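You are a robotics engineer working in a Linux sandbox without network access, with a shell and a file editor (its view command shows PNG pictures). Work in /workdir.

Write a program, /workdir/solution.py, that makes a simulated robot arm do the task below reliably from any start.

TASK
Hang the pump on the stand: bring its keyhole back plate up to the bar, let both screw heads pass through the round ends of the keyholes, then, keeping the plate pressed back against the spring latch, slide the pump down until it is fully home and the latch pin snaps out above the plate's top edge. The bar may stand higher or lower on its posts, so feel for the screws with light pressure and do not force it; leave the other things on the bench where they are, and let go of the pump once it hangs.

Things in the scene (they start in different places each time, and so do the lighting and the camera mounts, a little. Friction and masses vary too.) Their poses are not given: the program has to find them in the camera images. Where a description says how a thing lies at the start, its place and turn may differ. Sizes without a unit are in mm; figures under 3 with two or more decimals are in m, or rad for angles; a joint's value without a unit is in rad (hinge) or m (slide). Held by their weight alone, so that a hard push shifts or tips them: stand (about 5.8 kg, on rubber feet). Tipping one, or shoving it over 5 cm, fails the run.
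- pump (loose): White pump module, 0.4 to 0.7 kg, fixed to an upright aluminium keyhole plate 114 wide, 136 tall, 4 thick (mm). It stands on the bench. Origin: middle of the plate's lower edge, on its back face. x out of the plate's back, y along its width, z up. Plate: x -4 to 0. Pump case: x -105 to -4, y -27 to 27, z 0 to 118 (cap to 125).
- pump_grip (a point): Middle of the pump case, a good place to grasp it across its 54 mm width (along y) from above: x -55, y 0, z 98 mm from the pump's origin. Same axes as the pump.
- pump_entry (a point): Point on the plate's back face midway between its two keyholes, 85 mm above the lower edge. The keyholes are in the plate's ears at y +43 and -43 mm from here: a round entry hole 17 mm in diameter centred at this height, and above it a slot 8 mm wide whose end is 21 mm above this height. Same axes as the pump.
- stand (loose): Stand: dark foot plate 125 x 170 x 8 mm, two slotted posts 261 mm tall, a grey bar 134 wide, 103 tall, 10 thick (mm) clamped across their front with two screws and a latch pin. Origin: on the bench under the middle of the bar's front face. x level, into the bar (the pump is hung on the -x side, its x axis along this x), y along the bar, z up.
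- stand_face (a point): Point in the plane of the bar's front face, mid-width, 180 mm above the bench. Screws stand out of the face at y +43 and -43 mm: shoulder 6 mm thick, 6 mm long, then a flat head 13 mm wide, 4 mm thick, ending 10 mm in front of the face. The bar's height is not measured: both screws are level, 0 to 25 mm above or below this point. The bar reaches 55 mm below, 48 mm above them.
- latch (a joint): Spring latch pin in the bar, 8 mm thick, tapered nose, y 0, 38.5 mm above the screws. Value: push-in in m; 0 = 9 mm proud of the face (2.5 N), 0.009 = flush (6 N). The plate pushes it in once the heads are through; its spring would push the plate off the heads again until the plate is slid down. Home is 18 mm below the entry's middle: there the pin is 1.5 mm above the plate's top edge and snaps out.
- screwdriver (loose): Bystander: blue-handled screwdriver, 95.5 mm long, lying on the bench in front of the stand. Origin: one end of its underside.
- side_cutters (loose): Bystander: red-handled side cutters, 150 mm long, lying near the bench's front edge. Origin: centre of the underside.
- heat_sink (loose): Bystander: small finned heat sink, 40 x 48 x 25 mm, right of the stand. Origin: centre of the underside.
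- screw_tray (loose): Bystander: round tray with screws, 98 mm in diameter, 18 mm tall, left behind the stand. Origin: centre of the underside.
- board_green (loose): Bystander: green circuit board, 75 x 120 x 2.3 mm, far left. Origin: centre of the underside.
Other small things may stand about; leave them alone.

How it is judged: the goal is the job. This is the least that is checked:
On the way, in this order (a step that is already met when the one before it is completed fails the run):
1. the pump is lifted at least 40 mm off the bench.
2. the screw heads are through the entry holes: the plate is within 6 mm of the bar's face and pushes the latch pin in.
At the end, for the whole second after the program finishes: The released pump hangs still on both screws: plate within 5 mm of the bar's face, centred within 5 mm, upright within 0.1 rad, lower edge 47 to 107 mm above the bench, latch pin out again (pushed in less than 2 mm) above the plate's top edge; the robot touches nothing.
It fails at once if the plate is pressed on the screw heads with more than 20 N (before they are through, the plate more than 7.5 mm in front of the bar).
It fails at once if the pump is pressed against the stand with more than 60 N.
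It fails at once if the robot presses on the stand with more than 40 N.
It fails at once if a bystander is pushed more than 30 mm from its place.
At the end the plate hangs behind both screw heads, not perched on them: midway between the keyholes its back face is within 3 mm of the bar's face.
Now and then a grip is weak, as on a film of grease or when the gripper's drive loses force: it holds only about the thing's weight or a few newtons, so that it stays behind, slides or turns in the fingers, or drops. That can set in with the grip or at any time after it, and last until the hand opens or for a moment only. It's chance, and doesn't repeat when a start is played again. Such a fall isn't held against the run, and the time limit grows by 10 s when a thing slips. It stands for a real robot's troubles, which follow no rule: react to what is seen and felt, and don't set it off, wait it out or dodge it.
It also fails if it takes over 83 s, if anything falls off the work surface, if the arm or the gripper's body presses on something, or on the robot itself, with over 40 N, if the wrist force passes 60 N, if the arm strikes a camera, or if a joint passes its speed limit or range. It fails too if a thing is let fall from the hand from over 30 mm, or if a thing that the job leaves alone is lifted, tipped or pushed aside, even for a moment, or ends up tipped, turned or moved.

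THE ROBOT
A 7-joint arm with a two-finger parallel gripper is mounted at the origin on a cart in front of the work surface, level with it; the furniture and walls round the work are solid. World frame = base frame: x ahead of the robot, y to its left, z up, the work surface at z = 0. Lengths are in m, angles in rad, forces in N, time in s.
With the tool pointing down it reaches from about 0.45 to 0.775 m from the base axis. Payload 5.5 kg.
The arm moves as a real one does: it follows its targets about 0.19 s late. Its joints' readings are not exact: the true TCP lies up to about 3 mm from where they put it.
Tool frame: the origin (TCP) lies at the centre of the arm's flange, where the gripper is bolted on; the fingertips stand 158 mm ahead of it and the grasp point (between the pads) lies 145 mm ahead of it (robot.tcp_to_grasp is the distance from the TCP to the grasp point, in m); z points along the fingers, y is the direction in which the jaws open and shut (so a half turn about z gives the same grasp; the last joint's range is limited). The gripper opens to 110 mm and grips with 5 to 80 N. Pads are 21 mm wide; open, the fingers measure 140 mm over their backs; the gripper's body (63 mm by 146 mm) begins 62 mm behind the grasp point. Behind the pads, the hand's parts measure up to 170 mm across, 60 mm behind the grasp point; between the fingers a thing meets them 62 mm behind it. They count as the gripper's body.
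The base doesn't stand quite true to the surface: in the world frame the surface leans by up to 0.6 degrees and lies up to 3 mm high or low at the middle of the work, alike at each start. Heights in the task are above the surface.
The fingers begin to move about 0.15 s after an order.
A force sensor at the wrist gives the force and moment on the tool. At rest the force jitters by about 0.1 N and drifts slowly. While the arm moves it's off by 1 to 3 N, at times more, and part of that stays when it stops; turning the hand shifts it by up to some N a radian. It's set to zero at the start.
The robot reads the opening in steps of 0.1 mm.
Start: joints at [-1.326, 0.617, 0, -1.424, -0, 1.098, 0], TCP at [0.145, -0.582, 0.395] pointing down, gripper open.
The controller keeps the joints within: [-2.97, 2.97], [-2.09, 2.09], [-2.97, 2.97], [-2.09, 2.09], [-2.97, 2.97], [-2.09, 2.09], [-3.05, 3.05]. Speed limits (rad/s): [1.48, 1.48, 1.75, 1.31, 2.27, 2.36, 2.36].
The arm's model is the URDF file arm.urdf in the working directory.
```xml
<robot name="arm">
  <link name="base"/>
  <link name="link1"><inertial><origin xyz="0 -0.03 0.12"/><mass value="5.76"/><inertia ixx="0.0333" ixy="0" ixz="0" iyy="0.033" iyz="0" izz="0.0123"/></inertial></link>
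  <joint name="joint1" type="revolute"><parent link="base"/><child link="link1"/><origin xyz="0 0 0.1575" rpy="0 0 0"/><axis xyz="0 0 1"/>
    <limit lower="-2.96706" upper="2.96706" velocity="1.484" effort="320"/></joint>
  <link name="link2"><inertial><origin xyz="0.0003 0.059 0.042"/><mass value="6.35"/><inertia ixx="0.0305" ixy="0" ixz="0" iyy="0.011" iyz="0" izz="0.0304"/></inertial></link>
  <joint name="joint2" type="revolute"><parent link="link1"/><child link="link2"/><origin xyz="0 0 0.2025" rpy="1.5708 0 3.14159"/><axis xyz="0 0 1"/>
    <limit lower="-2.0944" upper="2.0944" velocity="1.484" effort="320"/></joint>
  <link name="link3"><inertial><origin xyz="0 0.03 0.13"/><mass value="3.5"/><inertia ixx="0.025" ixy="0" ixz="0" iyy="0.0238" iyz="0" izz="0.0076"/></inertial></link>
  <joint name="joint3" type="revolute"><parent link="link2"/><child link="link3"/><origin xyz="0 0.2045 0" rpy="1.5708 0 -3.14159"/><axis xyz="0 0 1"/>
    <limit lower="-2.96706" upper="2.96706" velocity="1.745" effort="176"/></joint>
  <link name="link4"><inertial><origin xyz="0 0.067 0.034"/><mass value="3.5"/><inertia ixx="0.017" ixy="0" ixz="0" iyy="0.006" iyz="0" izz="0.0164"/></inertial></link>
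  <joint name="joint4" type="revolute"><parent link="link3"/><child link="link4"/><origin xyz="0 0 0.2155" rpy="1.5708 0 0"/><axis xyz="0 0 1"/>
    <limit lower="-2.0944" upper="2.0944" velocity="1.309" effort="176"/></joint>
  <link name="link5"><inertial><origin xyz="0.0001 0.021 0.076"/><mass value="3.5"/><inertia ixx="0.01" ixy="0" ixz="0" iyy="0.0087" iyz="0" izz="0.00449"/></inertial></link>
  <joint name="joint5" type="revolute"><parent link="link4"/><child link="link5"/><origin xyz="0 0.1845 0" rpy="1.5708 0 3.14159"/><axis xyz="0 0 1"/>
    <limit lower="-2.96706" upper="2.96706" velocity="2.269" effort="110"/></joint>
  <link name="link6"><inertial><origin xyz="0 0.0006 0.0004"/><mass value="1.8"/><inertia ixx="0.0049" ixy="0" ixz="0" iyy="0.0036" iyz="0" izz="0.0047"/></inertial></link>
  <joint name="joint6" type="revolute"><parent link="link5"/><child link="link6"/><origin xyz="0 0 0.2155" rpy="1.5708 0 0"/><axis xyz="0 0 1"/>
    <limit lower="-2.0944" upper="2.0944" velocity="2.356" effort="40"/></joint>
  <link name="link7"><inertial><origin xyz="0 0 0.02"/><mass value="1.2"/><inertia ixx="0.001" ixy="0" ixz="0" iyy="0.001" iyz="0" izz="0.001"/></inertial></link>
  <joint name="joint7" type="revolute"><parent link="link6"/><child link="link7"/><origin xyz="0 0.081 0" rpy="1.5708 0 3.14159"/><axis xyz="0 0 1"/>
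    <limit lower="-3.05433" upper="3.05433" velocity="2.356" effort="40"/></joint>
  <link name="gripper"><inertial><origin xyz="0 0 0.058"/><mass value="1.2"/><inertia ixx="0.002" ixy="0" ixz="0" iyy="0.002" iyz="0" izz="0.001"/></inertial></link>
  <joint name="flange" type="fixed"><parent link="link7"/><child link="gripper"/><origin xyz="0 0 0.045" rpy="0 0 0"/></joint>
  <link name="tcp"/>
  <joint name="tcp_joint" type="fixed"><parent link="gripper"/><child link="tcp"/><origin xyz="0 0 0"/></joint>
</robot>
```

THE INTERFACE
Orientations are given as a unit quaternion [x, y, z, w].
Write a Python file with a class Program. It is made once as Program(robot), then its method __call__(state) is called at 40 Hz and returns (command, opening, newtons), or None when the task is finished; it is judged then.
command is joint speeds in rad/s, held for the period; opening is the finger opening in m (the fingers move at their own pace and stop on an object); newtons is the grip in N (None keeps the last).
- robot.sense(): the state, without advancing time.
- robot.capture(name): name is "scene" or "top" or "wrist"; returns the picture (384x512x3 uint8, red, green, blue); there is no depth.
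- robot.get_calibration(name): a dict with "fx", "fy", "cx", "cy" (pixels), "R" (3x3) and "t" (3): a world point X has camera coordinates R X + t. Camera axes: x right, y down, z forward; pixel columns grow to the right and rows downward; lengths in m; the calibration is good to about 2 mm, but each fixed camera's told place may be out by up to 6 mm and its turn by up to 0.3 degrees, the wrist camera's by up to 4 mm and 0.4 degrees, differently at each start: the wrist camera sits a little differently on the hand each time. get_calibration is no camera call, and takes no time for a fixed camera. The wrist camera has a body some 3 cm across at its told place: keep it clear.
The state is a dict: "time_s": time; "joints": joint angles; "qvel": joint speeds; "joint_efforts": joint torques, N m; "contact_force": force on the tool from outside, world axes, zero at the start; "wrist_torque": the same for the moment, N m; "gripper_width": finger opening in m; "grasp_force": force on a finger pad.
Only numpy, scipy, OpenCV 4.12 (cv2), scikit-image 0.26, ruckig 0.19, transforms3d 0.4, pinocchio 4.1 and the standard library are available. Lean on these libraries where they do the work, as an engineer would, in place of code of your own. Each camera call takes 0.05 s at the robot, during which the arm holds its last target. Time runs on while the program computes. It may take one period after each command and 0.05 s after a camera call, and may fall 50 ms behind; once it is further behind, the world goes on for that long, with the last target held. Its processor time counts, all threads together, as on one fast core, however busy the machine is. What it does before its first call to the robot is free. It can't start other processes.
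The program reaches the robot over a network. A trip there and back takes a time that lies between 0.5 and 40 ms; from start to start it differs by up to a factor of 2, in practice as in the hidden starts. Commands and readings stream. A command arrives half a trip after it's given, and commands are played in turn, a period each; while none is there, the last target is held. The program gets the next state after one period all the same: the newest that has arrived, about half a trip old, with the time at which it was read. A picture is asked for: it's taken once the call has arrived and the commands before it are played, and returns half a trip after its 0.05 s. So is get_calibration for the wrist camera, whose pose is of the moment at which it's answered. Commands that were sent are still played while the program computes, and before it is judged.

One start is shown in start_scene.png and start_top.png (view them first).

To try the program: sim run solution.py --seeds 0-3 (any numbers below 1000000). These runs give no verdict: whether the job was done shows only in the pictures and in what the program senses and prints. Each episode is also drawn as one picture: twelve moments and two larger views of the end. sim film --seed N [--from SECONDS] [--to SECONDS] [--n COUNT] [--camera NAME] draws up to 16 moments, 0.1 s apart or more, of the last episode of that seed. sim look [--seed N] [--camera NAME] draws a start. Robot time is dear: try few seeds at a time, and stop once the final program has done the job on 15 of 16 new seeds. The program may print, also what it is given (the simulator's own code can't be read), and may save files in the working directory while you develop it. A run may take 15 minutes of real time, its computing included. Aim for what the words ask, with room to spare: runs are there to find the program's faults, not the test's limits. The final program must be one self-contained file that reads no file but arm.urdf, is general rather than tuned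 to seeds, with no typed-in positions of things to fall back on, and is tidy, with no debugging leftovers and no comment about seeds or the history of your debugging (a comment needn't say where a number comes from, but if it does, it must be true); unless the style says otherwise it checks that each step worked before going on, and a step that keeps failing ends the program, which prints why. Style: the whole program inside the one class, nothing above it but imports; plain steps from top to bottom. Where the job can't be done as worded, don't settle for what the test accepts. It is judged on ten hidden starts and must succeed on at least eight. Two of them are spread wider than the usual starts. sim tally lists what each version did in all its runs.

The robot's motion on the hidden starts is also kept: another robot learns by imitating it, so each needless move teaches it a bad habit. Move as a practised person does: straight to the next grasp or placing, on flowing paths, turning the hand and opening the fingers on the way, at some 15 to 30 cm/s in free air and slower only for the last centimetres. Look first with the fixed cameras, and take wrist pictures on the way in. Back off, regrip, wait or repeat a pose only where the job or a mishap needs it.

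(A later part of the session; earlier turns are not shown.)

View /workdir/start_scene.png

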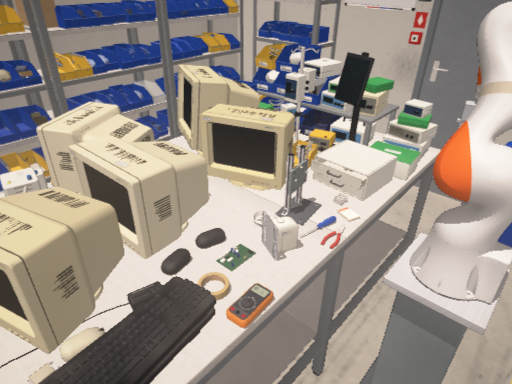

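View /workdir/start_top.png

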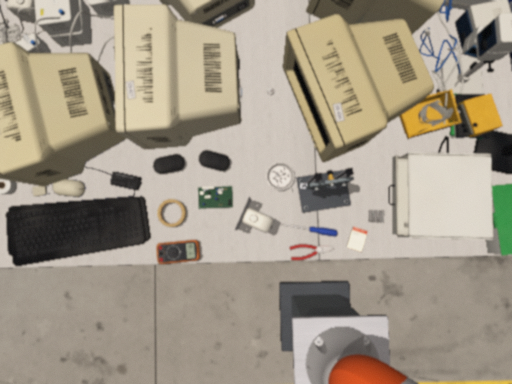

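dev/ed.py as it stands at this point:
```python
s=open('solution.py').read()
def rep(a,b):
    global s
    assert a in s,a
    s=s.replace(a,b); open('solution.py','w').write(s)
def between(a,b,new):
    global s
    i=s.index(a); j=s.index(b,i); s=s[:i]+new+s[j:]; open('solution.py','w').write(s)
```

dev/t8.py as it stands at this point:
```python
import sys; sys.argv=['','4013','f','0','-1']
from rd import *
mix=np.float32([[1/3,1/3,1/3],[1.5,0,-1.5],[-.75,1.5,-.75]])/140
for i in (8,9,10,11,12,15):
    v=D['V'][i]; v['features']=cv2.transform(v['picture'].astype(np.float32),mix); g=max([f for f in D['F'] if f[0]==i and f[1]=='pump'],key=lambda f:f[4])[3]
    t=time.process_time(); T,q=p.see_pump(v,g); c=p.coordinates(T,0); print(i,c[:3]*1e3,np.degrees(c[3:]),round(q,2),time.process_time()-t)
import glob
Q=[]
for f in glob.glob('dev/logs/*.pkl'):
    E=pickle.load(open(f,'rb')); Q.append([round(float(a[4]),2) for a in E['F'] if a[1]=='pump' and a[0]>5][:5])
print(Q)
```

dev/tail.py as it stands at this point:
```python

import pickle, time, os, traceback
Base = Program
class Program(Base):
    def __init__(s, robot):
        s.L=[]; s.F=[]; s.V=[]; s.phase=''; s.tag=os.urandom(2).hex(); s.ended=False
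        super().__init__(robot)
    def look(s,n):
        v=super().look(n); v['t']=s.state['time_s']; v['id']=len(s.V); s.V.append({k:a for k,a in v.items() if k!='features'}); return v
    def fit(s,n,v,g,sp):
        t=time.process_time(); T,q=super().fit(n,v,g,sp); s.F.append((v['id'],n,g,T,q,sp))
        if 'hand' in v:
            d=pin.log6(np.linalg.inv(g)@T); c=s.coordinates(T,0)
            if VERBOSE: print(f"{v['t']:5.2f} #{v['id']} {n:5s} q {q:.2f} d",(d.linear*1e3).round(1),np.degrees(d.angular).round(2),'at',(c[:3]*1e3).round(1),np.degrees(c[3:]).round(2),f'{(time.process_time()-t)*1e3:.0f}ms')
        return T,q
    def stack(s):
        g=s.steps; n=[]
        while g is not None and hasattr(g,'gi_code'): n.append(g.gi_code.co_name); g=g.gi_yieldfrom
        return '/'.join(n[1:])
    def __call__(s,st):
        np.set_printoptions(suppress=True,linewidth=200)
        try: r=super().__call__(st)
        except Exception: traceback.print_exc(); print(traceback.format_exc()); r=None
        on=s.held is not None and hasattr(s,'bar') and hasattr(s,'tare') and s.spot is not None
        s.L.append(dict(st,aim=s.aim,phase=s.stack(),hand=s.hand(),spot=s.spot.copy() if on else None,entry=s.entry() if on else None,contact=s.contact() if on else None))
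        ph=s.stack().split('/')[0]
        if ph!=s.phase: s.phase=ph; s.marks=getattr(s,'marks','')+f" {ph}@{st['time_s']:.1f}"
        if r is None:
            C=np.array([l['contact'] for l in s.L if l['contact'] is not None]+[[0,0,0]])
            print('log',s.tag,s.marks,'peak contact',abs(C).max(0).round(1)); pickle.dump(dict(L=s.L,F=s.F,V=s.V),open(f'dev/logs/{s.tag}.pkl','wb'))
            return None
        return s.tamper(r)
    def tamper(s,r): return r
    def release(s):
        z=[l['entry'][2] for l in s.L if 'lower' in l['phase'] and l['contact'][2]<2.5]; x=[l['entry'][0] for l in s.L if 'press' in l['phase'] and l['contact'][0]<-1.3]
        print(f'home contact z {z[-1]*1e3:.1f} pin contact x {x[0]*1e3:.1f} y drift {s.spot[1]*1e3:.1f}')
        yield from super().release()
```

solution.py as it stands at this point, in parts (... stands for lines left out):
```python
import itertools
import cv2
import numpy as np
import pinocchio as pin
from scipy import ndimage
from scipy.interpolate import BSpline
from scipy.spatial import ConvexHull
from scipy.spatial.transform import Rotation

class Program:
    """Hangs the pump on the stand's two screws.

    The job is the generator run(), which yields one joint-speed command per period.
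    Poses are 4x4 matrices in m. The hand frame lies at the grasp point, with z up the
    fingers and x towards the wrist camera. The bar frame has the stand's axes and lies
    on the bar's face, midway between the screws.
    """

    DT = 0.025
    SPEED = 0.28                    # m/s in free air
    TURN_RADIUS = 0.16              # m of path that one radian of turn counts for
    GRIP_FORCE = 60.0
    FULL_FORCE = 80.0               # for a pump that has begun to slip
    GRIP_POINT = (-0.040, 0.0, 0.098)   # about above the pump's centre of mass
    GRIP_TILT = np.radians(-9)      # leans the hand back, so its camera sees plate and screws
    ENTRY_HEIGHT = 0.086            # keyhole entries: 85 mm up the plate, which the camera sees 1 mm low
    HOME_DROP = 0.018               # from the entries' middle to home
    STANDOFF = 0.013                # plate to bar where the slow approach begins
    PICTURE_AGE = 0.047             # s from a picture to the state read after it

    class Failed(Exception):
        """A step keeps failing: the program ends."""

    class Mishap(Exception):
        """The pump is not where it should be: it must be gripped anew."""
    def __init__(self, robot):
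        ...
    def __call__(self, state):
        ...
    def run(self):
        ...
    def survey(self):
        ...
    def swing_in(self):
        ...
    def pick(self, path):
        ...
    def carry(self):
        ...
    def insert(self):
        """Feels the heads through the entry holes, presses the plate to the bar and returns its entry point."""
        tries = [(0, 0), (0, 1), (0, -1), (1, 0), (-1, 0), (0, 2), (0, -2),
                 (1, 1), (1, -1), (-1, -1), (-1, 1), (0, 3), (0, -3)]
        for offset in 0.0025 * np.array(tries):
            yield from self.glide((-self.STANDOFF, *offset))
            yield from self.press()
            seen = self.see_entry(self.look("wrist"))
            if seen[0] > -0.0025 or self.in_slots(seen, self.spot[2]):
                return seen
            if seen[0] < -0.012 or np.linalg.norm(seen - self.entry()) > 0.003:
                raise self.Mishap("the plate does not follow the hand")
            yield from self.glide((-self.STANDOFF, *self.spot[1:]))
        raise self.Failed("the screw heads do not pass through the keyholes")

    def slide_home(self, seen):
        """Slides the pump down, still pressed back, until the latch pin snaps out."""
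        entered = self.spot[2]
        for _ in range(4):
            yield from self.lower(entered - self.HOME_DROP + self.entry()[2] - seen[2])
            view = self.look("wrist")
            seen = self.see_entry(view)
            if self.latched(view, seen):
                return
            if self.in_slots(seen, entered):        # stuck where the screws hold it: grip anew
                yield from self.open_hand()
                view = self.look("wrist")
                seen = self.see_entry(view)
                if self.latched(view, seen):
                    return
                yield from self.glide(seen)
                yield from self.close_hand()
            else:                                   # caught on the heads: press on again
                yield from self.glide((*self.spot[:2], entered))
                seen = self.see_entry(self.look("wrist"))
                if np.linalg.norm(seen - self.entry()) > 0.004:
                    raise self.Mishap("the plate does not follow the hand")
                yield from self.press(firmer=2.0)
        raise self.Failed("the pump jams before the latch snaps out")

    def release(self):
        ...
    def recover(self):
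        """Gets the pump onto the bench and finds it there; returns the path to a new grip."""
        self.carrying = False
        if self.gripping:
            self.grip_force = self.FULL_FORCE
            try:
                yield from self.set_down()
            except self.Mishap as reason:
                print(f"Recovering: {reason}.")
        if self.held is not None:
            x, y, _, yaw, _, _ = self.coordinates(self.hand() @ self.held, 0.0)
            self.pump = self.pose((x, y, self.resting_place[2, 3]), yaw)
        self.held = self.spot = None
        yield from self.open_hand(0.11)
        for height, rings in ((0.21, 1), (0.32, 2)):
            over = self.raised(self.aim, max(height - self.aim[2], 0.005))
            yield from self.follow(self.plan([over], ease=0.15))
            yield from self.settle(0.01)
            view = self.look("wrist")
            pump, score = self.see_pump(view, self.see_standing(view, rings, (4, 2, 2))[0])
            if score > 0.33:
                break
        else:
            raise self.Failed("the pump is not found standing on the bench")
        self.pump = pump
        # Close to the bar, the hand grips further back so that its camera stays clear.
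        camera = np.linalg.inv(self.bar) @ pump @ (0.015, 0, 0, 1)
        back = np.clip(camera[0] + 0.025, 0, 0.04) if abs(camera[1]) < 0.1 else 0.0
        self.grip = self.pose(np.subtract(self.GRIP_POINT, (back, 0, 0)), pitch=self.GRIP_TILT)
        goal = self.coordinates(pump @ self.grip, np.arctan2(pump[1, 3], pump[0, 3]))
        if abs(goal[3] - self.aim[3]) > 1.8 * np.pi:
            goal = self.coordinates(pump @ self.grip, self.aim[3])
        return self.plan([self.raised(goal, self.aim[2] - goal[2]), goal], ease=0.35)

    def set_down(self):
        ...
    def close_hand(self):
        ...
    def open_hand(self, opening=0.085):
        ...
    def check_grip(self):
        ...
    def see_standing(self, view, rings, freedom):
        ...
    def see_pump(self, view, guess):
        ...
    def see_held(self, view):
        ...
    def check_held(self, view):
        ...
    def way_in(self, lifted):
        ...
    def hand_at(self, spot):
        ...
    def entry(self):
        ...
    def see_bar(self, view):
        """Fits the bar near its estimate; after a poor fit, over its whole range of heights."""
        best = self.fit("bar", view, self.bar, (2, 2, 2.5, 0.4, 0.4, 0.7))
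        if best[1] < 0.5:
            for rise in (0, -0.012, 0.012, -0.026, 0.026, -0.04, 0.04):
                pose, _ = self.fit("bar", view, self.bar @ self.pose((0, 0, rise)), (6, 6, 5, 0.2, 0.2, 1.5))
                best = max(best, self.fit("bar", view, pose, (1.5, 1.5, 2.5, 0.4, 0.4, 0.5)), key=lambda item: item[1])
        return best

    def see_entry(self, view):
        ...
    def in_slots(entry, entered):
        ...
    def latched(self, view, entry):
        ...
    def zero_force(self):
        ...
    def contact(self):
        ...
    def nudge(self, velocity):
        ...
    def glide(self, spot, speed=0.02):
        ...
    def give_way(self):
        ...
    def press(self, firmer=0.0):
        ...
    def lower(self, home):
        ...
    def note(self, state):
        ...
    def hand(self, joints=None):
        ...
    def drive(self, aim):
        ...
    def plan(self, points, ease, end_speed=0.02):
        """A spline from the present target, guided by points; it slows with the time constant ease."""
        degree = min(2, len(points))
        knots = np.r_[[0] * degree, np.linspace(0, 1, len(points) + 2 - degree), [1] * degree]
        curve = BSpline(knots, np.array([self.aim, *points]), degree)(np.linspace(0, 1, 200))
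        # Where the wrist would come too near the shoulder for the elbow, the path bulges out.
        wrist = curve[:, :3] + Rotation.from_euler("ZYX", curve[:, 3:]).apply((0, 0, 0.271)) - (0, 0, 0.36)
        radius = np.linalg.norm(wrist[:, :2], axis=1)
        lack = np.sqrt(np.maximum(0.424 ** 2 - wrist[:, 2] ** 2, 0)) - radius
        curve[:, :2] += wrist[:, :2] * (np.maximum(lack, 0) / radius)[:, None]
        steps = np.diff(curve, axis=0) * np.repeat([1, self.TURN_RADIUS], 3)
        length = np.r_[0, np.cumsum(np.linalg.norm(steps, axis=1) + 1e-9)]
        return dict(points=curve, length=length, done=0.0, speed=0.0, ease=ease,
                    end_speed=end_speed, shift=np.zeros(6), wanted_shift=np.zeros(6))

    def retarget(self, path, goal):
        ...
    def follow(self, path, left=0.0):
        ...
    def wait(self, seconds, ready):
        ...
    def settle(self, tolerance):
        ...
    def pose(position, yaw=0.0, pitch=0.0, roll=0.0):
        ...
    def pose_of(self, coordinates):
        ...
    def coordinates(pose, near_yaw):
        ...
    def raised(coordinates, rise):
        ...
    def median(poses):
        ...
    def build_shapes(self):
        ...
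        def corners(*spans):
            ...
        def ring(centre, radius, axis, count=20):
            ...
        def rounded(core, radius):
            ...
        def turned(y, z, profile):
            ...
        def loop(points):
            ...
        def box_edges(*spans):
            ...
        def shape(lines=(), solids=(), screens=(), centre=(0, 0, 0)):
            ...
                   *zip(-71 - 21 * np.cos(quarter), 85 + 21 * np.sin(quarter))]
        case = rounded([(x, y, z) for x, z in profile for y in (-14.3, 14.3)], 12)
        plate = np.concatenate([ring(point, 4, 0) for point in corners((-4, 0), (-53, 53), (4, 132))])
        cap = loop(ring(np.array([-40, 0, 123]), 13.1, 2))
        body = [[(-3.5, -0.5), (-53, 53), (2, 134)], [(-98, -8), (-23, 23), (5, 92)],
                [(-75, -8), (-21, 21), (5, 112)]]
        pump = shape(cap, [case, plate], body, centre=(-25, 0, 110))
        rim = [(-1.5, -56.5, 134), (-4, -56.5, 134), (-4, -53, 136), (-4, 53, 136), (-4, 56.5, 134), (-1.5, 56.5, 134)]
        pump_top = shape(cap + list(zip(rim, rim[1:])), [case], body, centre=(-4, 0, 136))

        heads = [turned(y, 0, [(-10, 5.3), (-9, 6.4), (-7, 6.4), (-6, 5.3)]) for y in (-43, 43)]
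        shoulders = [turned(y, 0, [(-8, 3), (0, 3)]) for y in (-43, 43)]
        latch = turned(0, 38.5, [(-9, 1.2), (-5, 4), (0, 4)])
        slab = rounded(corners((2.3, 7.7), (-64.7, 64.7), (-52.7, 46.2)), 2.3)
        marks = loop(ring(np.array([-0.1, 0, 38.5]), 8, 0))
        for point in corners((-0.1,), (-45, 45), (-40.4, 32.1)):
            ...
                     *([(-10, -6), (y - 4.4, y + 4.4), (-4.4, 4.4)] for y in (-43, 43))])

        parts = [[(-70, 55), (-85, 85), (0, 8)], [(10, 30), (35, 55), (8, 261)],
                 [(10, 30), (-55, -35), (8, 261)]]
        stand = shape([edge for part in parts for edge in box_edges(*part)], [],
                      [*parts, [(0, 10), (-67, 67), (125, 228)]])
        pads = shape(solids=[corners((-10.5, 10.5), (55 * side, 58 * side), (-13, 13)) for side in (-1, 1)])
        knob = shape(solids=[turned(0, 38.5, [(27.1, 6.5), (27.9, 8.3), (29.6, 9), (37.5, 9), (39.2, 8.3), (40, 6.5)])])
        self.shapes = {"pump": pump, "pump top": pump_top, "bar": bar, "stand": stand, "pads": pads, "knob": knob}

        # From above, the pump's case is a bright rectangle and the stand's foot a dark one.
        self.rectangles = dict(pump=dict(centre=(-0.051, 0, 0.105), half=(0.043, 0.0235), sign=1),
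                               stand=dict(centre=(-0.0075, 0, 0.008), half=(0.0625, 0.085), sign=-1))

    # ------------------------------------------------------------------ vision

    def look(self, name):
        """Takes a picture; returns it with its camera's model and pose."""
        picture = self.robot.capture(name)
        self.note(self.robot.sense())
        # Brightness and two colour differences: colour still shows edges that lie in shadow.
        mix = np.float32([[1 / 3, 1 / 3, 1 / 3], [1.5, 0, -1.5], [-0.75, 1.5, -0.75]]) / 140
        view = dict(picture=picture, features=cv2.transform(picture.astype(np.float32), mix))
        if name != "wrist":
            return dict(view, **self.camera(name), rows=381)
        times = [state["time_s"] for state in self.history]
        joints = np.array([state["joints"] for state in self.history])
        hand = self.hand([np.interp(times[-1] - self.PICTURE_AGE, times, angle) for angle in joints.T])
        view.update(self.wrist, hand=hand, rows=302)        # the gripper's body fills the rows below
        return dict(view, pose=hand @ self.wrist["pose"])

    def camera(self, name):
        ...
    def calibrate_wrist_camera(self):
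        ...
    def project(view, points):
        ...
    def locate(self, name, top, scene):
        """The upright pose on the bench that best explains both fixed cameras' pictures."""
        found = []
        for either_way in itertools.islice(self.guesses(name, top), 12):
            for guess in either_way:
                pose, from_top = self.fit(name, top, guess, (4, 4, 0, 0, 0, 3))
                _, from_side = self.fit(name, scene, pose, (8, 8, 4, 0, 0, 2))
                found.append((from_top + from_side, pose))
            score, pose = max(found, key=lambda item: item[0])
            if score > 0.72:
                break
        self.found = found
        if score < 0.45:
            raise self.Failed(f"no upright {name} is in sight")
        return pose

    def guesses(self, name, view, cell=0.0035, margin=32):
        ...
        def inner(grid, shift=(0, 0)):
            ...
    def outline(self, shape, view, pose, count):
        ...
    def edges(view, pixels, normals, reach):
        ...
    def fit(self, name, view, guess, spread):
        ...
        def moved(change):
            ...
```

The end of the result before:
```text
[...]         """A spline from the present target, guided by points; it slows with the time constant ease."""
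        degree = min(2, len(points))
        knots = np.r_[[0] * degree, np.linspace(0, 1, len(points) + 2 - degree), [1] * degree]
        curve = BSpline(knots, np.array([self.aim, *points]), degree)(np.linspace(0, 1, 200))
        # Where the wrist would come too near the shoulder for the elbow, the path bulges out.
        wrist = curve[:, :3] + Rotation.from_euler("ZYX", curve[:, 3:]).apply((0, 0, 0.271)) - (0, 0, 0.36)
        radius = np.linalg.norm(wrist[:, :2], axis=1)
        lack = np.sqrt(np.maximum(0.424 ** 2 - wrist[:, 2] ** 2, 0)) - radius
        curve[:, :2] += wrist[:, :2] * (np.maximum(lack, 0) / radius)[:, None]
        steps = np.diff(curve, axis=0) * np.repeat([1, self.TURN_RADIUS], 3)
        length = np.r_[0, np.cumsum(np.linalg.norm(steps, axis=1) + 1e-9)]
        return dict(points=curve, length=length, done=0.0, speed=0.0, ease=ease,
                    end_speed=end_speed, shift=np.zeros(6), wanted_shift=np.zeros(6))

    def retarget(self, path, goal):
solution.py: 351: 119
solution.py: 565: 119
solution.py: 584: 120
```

```bash
cd /workdir; python - <<'E'
import pickle,glob,numpy as np
for f in sorted(glob.glob('dev/logs/*.pkl')):
    L=pickle.load(open(f,'rb'))['L']
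    a=[-l['contact'][0]-np.interp(l['entry'][0],(-.009,0),(2.5,6)) for l in L if 'press' in l['phase'] and l['contact'] is not None and -.0075<l['entry'][0]<-.0012]
    b=[l['contact'][2] for l in L if 'lower' in l['phase'] and -.015<l['entry'][2]]
    if a and b: print(f[-8:-4],'over spring mean %.1f max %.1f | slide drag max %.1f'%(np.mean(a),max(a),max(b)))
import sys; sys.path.insert(0,'dev')
from ed import *
import ed
ed.s=ed.s.replace("        self.found = found\n","")
rep("view = dict(picture=picture, features=","view = dict(features=")
rep('''        raise self.Failed("the pump jams before''','''        if self.in_slots(seen, entered):
            yield from self.open_hand()
        raise self.Failed("the pump jams before''')
rep("""                best = max(best, self.fit("bar", view, pose, (1.5, 1.5, 2.5, 0.4, 0.4, 0.5)), key=lambda item: item[1])
""","""                refined = self.fit("bar", view, pose, (1.5, 1.5, 2.5, 0.4, 0.4, 0.5))
                best = max(best, refined, key=lambda item: item[1])
""")
rep("""        rim = [(-1.5, -56.5, 134), (-4, -56.5, 134), (-4, -53, 136), (-4, 53, 136), (-4, 56.5, 134), (-1.5, 56.5, 134)]
""","""        rim = [(-1.5, -56.5, 134), (-4, -56.5, 134), (-4, -53, 136),
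               (-4, 53, 136), (-4, 56.5, 134), (-1.5, 56.5, 134)]
""")
rep("""        knob = shape(solids=[turned(0, 38.5, [(27.1, 6.5), (27.9, 8.3), (29.6, 9), (37.5, 9), (39.2, 8.3), (40, 6.5)])])
""","""        knob = shape(solids=[turned(0, 38.5, [(27.1, 6.5), (27.9, 8.3), (29.6, 9),
                                              (37.5, 9), (39.2, 8.3), (40, 6.5)])])
""")
rep("        if abs(goal[3] - self.aim[3]) > 1.8 * np.pi:\n","        if abs(goal[3] - self.aim[3]) > 1.8 * np.pi:        # spare the wrist a full turn\n")
rep(""".apply((0, 0, 0.271)) - (0, 0, 0.36)""",""".apply(self.WRIST) - self.SHOULDER""")
rep("0.424 ** 2","self.LEAST_REACH ** 2")
rep("    PICTURE_AGE =","""    WRIST = (0.0, 0.0, 0.271)       # the wrist's centre, in the hand frame
    SHOULDER = (0.0, 0.0, 0.36)
    LEAST_REACH = 0.424             # shoulder to wrist, with the elbow nearly at its limit
    PICTURE_AGE =""")
rep("""    on the bar's face, midway between the screws.
""","""    on the bar's face, midway between the screws. Things are found by fitting edge models
    to the pictures; a fit's score, from 0 to 1, says how much of the model's edge is met.
""")
rep("    GRIP_POINT = (-0.040, 0.0, 0.098)   # about","    GRIP_POINT = (-0.04, 0, 0.098)  # about")
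rep('"""Feels the heads through the entry holes, presses the plate to the bar and returns its entry point."""','"""Feels the heads through the entry holes and presses on; returns the entry point as seen."""')
rep("        tries = [(0, 0),","        # Where the heads stop the plate, it backs off and tries a little aside, higher or lower.\n        tries = [(0, 0),")
E
sed -i "s/v=super().look(n);/v=super().look(n); v['picture']=np.clip(cv2.transform(v['features'],np.linalg.inv(np.float32([[1\/3,1\/3,1\/3],[1.5,0,-1.5],[-.75,1.5,-.75]])\/140))+.5,0,255).astype(np.uint8);/" dev/tail.py; OMP_NUM_THREADS=1 python dev/mock.py 60; sed -n '478,$p' solution.py
```

```text
0344 over spring mean 0.1 max 0.6 | slide drag max 4.0
14bb over spring mean 0.1 max 2.1 | slide drag max 2.0
2ed3 over spring mean 0.4 max 0.7 | slide drag max 2.0
4013 over spring mean -0.1 max 0.2 | slide drag max 1.7
6b13 over spring mean 0.7 max 1.3 | slide drag max 1.8
7ca6 over spring mean 0.1 max 0.4 | slide drag max 1.8
84a5 over spring mean 0.2 max 0.7 | slide drag max 2.3
995f over spring mean 0.0 max 0.6 | slide drag max 2.2
acc2 over spring mean -0.1 max 0.4 | slide drag max 1.7
d5e3 over spring mean 0.1 max 0.3 | slide drag max 1.9
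d815 over spring mean 0.3 max 0.6 | slide drag max 1.9
dc28 over spring mean 0.1 max 0.3 | slide drag max 2.0
f66a over spring mean 0.1 max 0.5 | slide drag max 2.3
[ 0.602 -0.061  0.195  0.182] [0.473 0.413 3.841] t 11.4 err 0.0000 d 0.075 0.030 v 0.54 [0.578 1.982 1.47  2.916]
[ 0.54   0.055 -0.228  0.168] [ 0.528  0.276 -0.093] t 8.0 err 0.0000 d 0.066 0.028 v 0.64 [0.161 2.002 1.138 0.815]
[ 0.597 -0.034  0.095  0.194] [ 0.51   0.448 -2.893] t 11.2 err 0.0000 d 0.072 0.028 v 0.57 [0.377 1.935 1.516 2.7  ]
[ 0.599  0.072 -0.336  0.187] [0.541 0.36  3.865] t 9.2 err 0.0000 d 0.081 0.028 v 0.66 [0.449 1.784 1.496 2.908]
[0.523 0.083 0.362 0.169] [0.527 0.32  3.848] t 9.4 err 0.0124 d 0.082 0.012 v 0.85 [0.405 2.056 1.446 2.896]
[0.523 0.024 0.383 0.168] [0.54  0.364 1.923] t 9.7 err 0.0000 d 0.077 0.000 v 0.63 [0.257 2.056 1.247 1.466]
    def retarget(self, path, goal):
        """Bends the rest of the path towards a newly measured goal."""
        end = path["points"][-1]
        path["wanted_shift"] = self.coordinates(goal, end[3]) - end

    def follow(self, path, left=0.0):
        """Moves along the path until only the length left remains."""
        total = path["length"][-1]
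        while path["done"] < total - left:
            if np.linalg.norm(self.state["contact_force"]) > 30:
                raise self.Failed("the hand has run into something")
            rest = total - path["done"]
            path["speed"] = min(path["speed"] + 0.7 * self.DT, self.SPEED,
                                path["end_speed"] + rest / path["ease"])
            step = min(path["speed"] * self.DT, rest)
            path["done"] = total if step == rest else path["done"] + step
            path["shift"] += max(0.15, step / rest) * (path["wanted_shift"] - path["shift"])
            point = [np.interp(path["done"], path["length"], column) for column in path["points"].T]
            yield self.drive(point + path["shift"])

    def wait(self, seconds, ready):
        end = self.state["time_s"] + seconds
        while not ready() and self.state["time_s"] < end:
            yield self.drive(self.aim)

    def settle(self, tolerance):
        yield from self.wait(1.0, lambda: np.linalg.norm(self.hand()[:3, 3] - self.aim[:3]) < tolerance)

    # ------------------------------------------------------------------ poses

    @staticmethod
    def pose(position, yaw=0.0, pitch=0.0, roll=0.0):
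        return pin.SE3(pin.rpy.rpyToMatrix(roll, pitch, yaw), np.array(position, float)).homogeneous

    def pose_of(self, coordinates):
        return self.pose(coordinates[:3], *coordinates[3:])

    @staticmethod
    def coordinates(pose, near_yaw):
        """x, y, z, yaw, pitch and roll, with the yaw within half a turn of near_yaw."""
        roll, pitch, yaw = pin.rpy.matrixToRpy(pose[:3, :3])
        return np.r_[pose[:3, 3], near_yaw + (yaw - near_yaw + np.pi) % (2 * np.pi) - np.pi, pitch, roll]

    @staticmethod
    def raised(coordinates, rise):
        return coordinates + (0, 0, rise, 0, 0, 0)

    @staticmethod
    def median(poses):
        twists = [pin.log6(np.linalg.inv(poses[0]) @ pose).vector for pose in poses]
        return poses[0] @ pin.exp6(np.median(twists, axis=0)).homogeneous

    # ------------------------------------------------------------------ shapes

    def build_shapes(self):
        """Edge models in mm: from the task's sizes, with details measured in wrist pictures."""
        def corners(*spans):
            return np.array(list(itertools.product(*spans)), float)

        def ring(centre, radius, axis, count=20):
            angle = np.linspace(0, 2 * np.pi, count, endpoint=False)
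            return centre + radius * np.roll(np.c_[0 * angle, np.cos(angle), np.sin(angle)], axis, 1)

        def rounded(core, radius):
            ball = np.concatenate([ring(np.array([0, np.sin(tilt), 0]), np.cos(tilt), 1, 16)
                                   for tilt in np.radians([-89, -60, -30, 0, 30, 60, 89])])
            points = (np.array(core)[:, None] + radius * ball).reshape(-1, 3)
            return points[ConvexHull(points).vertices]

        def turned(y, z, profile):
            return np.concatenate([ring(np.array([x, y, z]), radius, 0) for x, radius in profile])

        def loop(points):
            return list(zip(points, np.roll(points, -1, 0)))

        def box_edges(*spans):
            points = corners(*spans)
            return [(points[i], points[i | bit]) for i in range(8) for bit in (1, 2, 4) if not i & bit]

        def shape(lines=(), solids=(), screens=(), centre=(0, 0, 0)):
            """Lines are fixed edges, convex solids give silhouettes, screens (boxes) hide edges."""
            return dict(lines=np.reshape(lines, (-1, 2, 3)) / 1000,
                        solids=[solid / 1000 for solid in solids],
                        screens=(np.reshape(screens, (-1, 3, 2)) + (0.15, -0.15)) / 1000,
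                        centre=np.array(centre) / 1000)

        quarter = np.linspace(0, np.pi / 2, 5)
        profile = [(-92, 12), (-16, 12), (-17, 106), (-16, 104),
                   *zip(-71 - 21 * np.cos(quarter), 85 + 21 * np.sin(quarter))]
        case = rounded([(x, y, z) for x, z in profile for y in (-14.3, 14.3)], 12)
        plate = np.concatenate([ring(point, 4, 0) for point in corners((-4, 0), (-53, 53), (4, 132))])
        cap = loop(ring(np.array([-40, 0, 123]), 13.1, 2))
        body = [[(-3.5, -0.5), (-53, 53), (2, 134)], [(-98, -8), (-23, 23), (5, 92)],
                [(-75, -8), (-21, 21), (5, 112)]]
        pump = shape(cap, [case, plate], body, centre=(-25, 0, 110))
        rim = [(-1.5, -56.5, 134), (-4, -56.5, 134), (-4, -53, 136),
               (-4, 53, 136), (-4, 56.5, 134), (-1.5, 56.5, 134)]
        pump_top = shape(cap + list(zip(rim, rim[1:])), [case], body, centre=(-4, 0, 136))

        heads = [turned(y, 0, [(-10, 5.3), (-9, 6.4), (-7, 6.4), (-6, 5.3)]) for y in (-43, 43)]
        shoulders = [turned(y, 0, [(-8, 3), (0, 3)]) for y in (-43, 43)]
        latch = turned(0, 38.5, [(-9, 1.2), (-5, 4), (0, 4)])
        slab = rounded(corners((2.3, 7.7), (-64.7, 64.7), (-52.7, 46.2)), 2.3)
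        marks = loop(ring(np.array([-0.1, 0, 38.5]), 8, 0))
        for point in corners((-0.1,), (-45, 45), (-40.4, 32.1)):
            marks += loop(ring(point, 4.9, 0))
        bar = shape(marks, [*heads, *shoulders, latch, slab],
                    [[(0.3, 9), (-64, 64), (-52, 46)], [(-7, 0), (-2.8, 2.8), (35.7, 41.3)],
                     *([(-10, -6), (y - 4.4, y + 4.4), (-4.4, 4.4)] for y in (-43, 43))])

        parts = [[(-70, 55), (-85, 85), (0, 8)], [(10, 30), (35, 55), (8, 261)],
                 [(10, 30), (-55, -35), (8, 261)]]
        stand = shape([edge for part in parts for edge in box_edges(*part)], [],
                      [*parts, [(0, 10), (-67, 67), (125, 228)]])
        pads = shape(solids=[corners((-10.5, 10.5), (55 * side, 58 * side), (-13, 13)) for side in (-1, 1)])
        knob = shape(solids=[turned(0, 38.5, [(27.1, 6.5), (27.9, 8.3), (29.6, 9),
                                              (37.5, 9), (39.2, 8.3), (40, 6.5)])])
        self.shapes = {"pump": pump, "pump top": pump_top, "bar": bar, "stand": stand, "pads": pads, "knob": knob}

        # From above, the pump's case is a bright rectangle and the stand's foot a dark one.
        self.rectangles = dict(pump=dict(centre=(-0.051, 0, 0.105), half=(0.043, 0.0235), sign=1),
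                               stand=dict(centre=(-0.0075, 0, 0.008), half=(0.0625, 0.085), sign=-1))

    # ------------------------------------------------------------------ vision

    def look(self, name):
        """Takes a picture; returns it with its camera's model and pose."""
        picture = self.robot.capture(name)
        self.note(self.robot.sense())
        # Brightness and two colour differences: colour still shows edges that lie in shadow.
        mix = np.float32([[1 / 3, 1 / 3, 1 / 3], [1.5, 0, -1.5], [-0.75, 1.5, -0.75]]) / 140
        view = dict(features=cv2.transform(picture.astype(np.float32), mix))
        if name != "wrist":
            return dict(view, **self.camera(name), rows=381)
        times = [state["time_s"] for state in self.history]
        joints = np.array([state["joints"] for state in self.history])
        hand = self.hand([np.interp(times[-1] - self.PICTURE_AGE, times, angle) for angle in joints.T])
        view.update(self.wrist, hand=hand, rows=302)        # the gripper's body fills the rows below
        return dict(view, pose=hand @ self.wrist["pose"])

    def camera(self, name):
        told = self.robot.get_calibration(name)
        pose = pin.SE3(np.array(told["R"]), np.array(told["t"])).inverse().homogeneous
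        return dict(pose=pose, focal=np.array([told["fx"], told["fy"]]),
                    centre=np.array([told["cx"], told["cy"]]))

    def calibrate_wrist_camera(self):
        """Corrects the camera's told place on the hand by where it sees the open pads."""
        self.wrist = self.camera("wrist")
        self.wrist["pose"] = np.linalg.inv(self.hand()) @ self.wrist["pose"]
        view = dict(self.look("wrist"), pose=self.wrist["pose"])
        pads, score = self.fit("pads", view, np.eye(4), (2.5, 2.5, 2.5, 0, 0, 0))
        if score > 0.45:
            self.wrist["pose"] = np.linalg.inv(pads) @ self.wrist["pose"]

    @staticmethod
    def project(view, points):
        return points[..., :2] / np.maximum(points[..., 2:], 0.01) * view["focal"] + view["centre"]

    def locate(self, name, top, scene):
        """The upright pose on the bench that best explains both fixed cameras' pictures."""
        found = []
        for either_way in itertools.islice(self.guesses(name, top), 12):
            for guess in either_way:
                pose, from_top = self.fit(name, top, guess, (4, 4, 0, 0, 0, 3))
                _, from_side = self.fit(name, scene, pose, (8, 8, 4, 0, 0, 2))
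                found.append((from_top + from_side, pose))
            score, pose = max(found, key=lambda item: item[0])
            if score > 0.72:
                break
        if score < 0.45:
            raise self.Failed(f"no upright {name} is in sight")
        return pose

    def guesses(self, name, view, cell=0.0035, margin=32):
        """Poses within reach at which the picture shows the thing's rectangle, either way round."""
        centre, half, sign = self.rectangles[name].values()
        x, y = np.meshgrid(np.arange(0.22, 0.95, cell), np.arange(-0.65, 0.8, cell))
        to_camera = np.linalg.inv(view["pose"])
        points = np.dstack([x, y, np.full_like(x, centre[2])]) @ to_camera[:3, :3].T + to_camera[:3, 3]
        flat = cv2.remap(view["features"], self.project(view, points).astype(np.float32), None, cv2.INTER_CUBIC)
        slope = np.dstack([cv2.Sobel(flat[..., 0], -1, dx, 1 - dx, scale=sign / 8) for dx in (1, 0)])
        slope /= np.sqrt((slope ** 2).sum(2, keepdims=True) + 0.015 ** 2)
        slope = cv2.GaussianBlur(slope, None, 0.7)

        def inner(grid, shift=(0, 0)):
            column, row = np.rint(shift).astype(int) + margin
            return grid[row:row + len(grid) - 2 * margin, column:column + grid.shape[1] - 2 * margin]

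        yaws = np.radians(np.arange(-90, 90, 5))
        scores = np.ones((len(yaws), *inner(x).shape), np.float32)
        for score, yaw in zip(scores, yaws):
            axes = self.pose((0, 0, 0), yaw)[:2, :2].T
            for axis, side in itertools.product((0, 1), (-1, 1)):
                inwards = cv2.transform(slope, -side * axes[None, axis])
                shifts = [(side * half[axis] * axes[axis] + share * half[1 - axis] * axes[1 - axis]) / cell
                          for share in np.linspace(-0.8, 0.8, 9)]
                score *= np.maximum(sum(inner(inwards, shift) for shift in shifts), 1)
        x, y = inner(x), inner(y)
        scores *= np.abs(np.hypot(x, y) - 0.62) < 0.24
        while True:
            turn, row, column = np.unravel_index(scores.argmax(), scores.shape)
            place = (x[row, column], y[row, column], centre[2])
            yield [self.pose(place, yaws[turn] + flip) @ self.pose(np.negative(centre)) for flip in (0, np.pi)]
            scores[:, max(row - 5, 0):row + 6, max(column - 5, 0):column + 6] = 0

    def outline(self, shape, view, pose, count):
        """Points along the shape's visible edges: pixels, normals, and shift per change of pose."""
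        to_camera = np.linalg.inv(view["pose"]) @ pose
        turn, offset = to_camera[:3, :3], to_camera[:3, 3]
        lines = [shape["lines"]]
        for solid in shape["solids"]:
            pixels = self.project(view, solid @ turn.T + offset).astype(np.float32)
            hull = solid[cv2.convexHull(pixels, returnPoints=False)[:, 0]]
            lines.append(np.stack([hull, np.roll(hull, -1, 0)], 1))
        lines = np.concatenate(lines)
        seen = lines @ turn.T + offset
        ends, depths = self.project(view, seen), np.maximum(seen[..., 2], 0.01)
        runs = ends[:, 1] - ends[:, 0]
        lengths = np.linalg.norm(runs, axis=1) + 1e-9
        spacing = np.clip(lengths.sum() / count, 2, 8)
        marks = np.arange(spacing / 2, lengths.sum(), spacing)
        line = np.searchsorted(np.cumsum(lengths), marks)
        share = 1 - (np.cumsum(lengths)[line] - marks) / lengths[line]
        pixels = ends[line, 0] + share[:, None] * runs[line]
        inside = ((pixels > 2) & (pixels < (509, view["rows"]))).all(1)
        line, share, pixels = line[inside], share[inside], pixels[inside]
        share = share * depths[line, 0] / (share * depths[line, 0] + (1 - share) * depths[line, 1])
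        points = lines[line, 0] + share[:, None] * (lines[line, 1] - lines[line, 0])

        rays = -turn.T @ offset - points + 1e-12
        cuts = (shape["screens"] - points[:, None, :, None]) / rays[:, None, :, None]
        enter = np.minimum(cuts[..., 0], cuts[..., 1]).max(2)
        leave = np.maximum(cuts[..., 0], cuts[..., 1]).min(2)
        visible = ~((enter < leave) & (leave > 0)).any(1)
        line, points, pixels = line[visible], points[visible], pixels[visible]

        normals = runs[line, ::-1] * (1, -1) / lengths[line, None]
        seen = points @ turn.T + offset
        slope = normals * view["focal"] / seen[:, 2:]
        slope = np.c_[slope, -(slope * seen[:, :2]).sum(1) / seen[:, 2]] @ turn
        return pixels, normals, np.c_[slope, np.cross(points - shape["centre"], slope)]

    @staticmethod
    def edges(view, pixels, normals, reach):
        """Edges met along each normal: their offsets in pixels, and weights from 0 to 1."""
        offsets = np.arange(-reach - 2, reach + 3, dtype=np.float32)
        rays = (pixels[:, None] + normals[:, None] * offsets[:, None]).astype(np.float32)
        aside = (1.5 * normals[:, None, ::-1] * (1, -1)).astype(np.float32)
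        left, middle, right = (cv2.remap(view["features"], rays + side * aside, None, cv2.INTER_LINEAR,
                                         borderMode=cv2.BORDER_REPLICATE) for side in (-1, 0, 1))
        total = left + middle + right
        across, along = (total[:, 2:] - total[:, :-2]) / 6, (right - left)[:, 2:-2] / 3
        slope = np.sqrt(np.einsum("ijk,ijk->ij", across, across))
        before, here, after = slope[:, :-2], slope[:, 1:-1], slope[:, 2:]
        weights = here ** 2 / (here ** 2 + 0.012 ** 2 + 12 * np.einsum("ijk,ijk->ij", along, along))
        weights *= ((here >= before) & (here > after)) * (0.7 + 0.3 * here / (here + 0.08))
        peak = 0.5 * (before - after) / np.minimum(before - 2 * here + after, -1e-6)
        return offsets[2:-2] + np.clip(peak, -0.5, 0.5), weights

    def fit(self, name, view, guess, spread):
        """Fits a shape to a picture's edges; returns its pose and the share of edge that is met.

        spread is the guess's uncertainty along (mm) and about (degrees) the shape's axes.
        """
        shape = self.shapes[name]
        spread = np.r_[np.divide(spread[:3], 1000), np.radians(spread[3:])]

        def moved(change):
            turn = pin.exp3(spread[3:] * change[3:])
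            shift = spread[:3] * change[:3] + shape["centre"] - turn @ shape["centre"]
            return guess @ pin.SE3(turn, shift).homogeneous

        # A random search that narrows round its best draws finds the right edges ...
        pixels, normals, slopes = self.outline(shape, view, guess, 220)
        if len(pixels) < 10:
            return guess, 0.0
        slopes = (slopes * spread).astype(np.float32)
        reach = int(np.clip(2.5 * np.percentile(np.linalg.norm(slopes, axis=1), 80), 4, 40))
        _, weights = self.edges(view, pixels, normals, reach)
        rows = np.arange(len(pixels), dtype=np.int32) * weights.shape[1]
        random = np.random.default_rng(0)
        draws = random.standard_normal((800, 6), np.float32)
        for blur, scatter in ((reach / 12, 0.4), (reach / 20, 0.2), (reach / 30, 0.1), (0, 0)):
            blur = max(blur, 1.1)
            field = np.minimum(2.5 * blur * ndimage.gaussian_filter1d(weights, blur), 1)
            field -= field.mean(1, keepdims=True)
            field[:, [0, -1]] = 0
            columns = np.clip(draws @ slopes.T + (reach + 0.5), 0, 2 * reach).astype(np.int32)
            merit = field.take(columns + rows).mean(1) - 0.003 * (draws ** 2).sum(1)
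            best = draws[np.argsort(-merit)[:16]]
            draws = np.r_[best, best.repeat(16, 0) + scatter * random.standard_normal((256, 6), np.float32)]
        change = best[0].astype(float)

        # ... and reweighted least squares settles on them.
        for widths in ((2.5, 2, 1.5, 1), (1, 0.7, 0.7, 0.7)):
            pixels, normals, slopes = self.outline(shape, view, moved(change), 500)
            if len(pixels) < 10:
                return guess, 0.0
            slopes = slopes * spread
            offsets, weights = self.edges(view, pixels, normals, 5)
            offsets = offsets + (slopes @ change)[:, None]
            for width in widths:
                match = weights * np.exp(-0.5 * ((offsets - (slopes @ change)[:, None]) / width) ** 2)
                total = match.sum(1)
                weighted = slopes.T * total / (total + 0.3) / 2
                wanted = (match * offsets).sum(1) / (total + 1e-9)
                change = np.linalg.solve(weighted @ slopes + np.eye(6), weighted @ wanted)
        return moved(change), match.max(1).mean()
```

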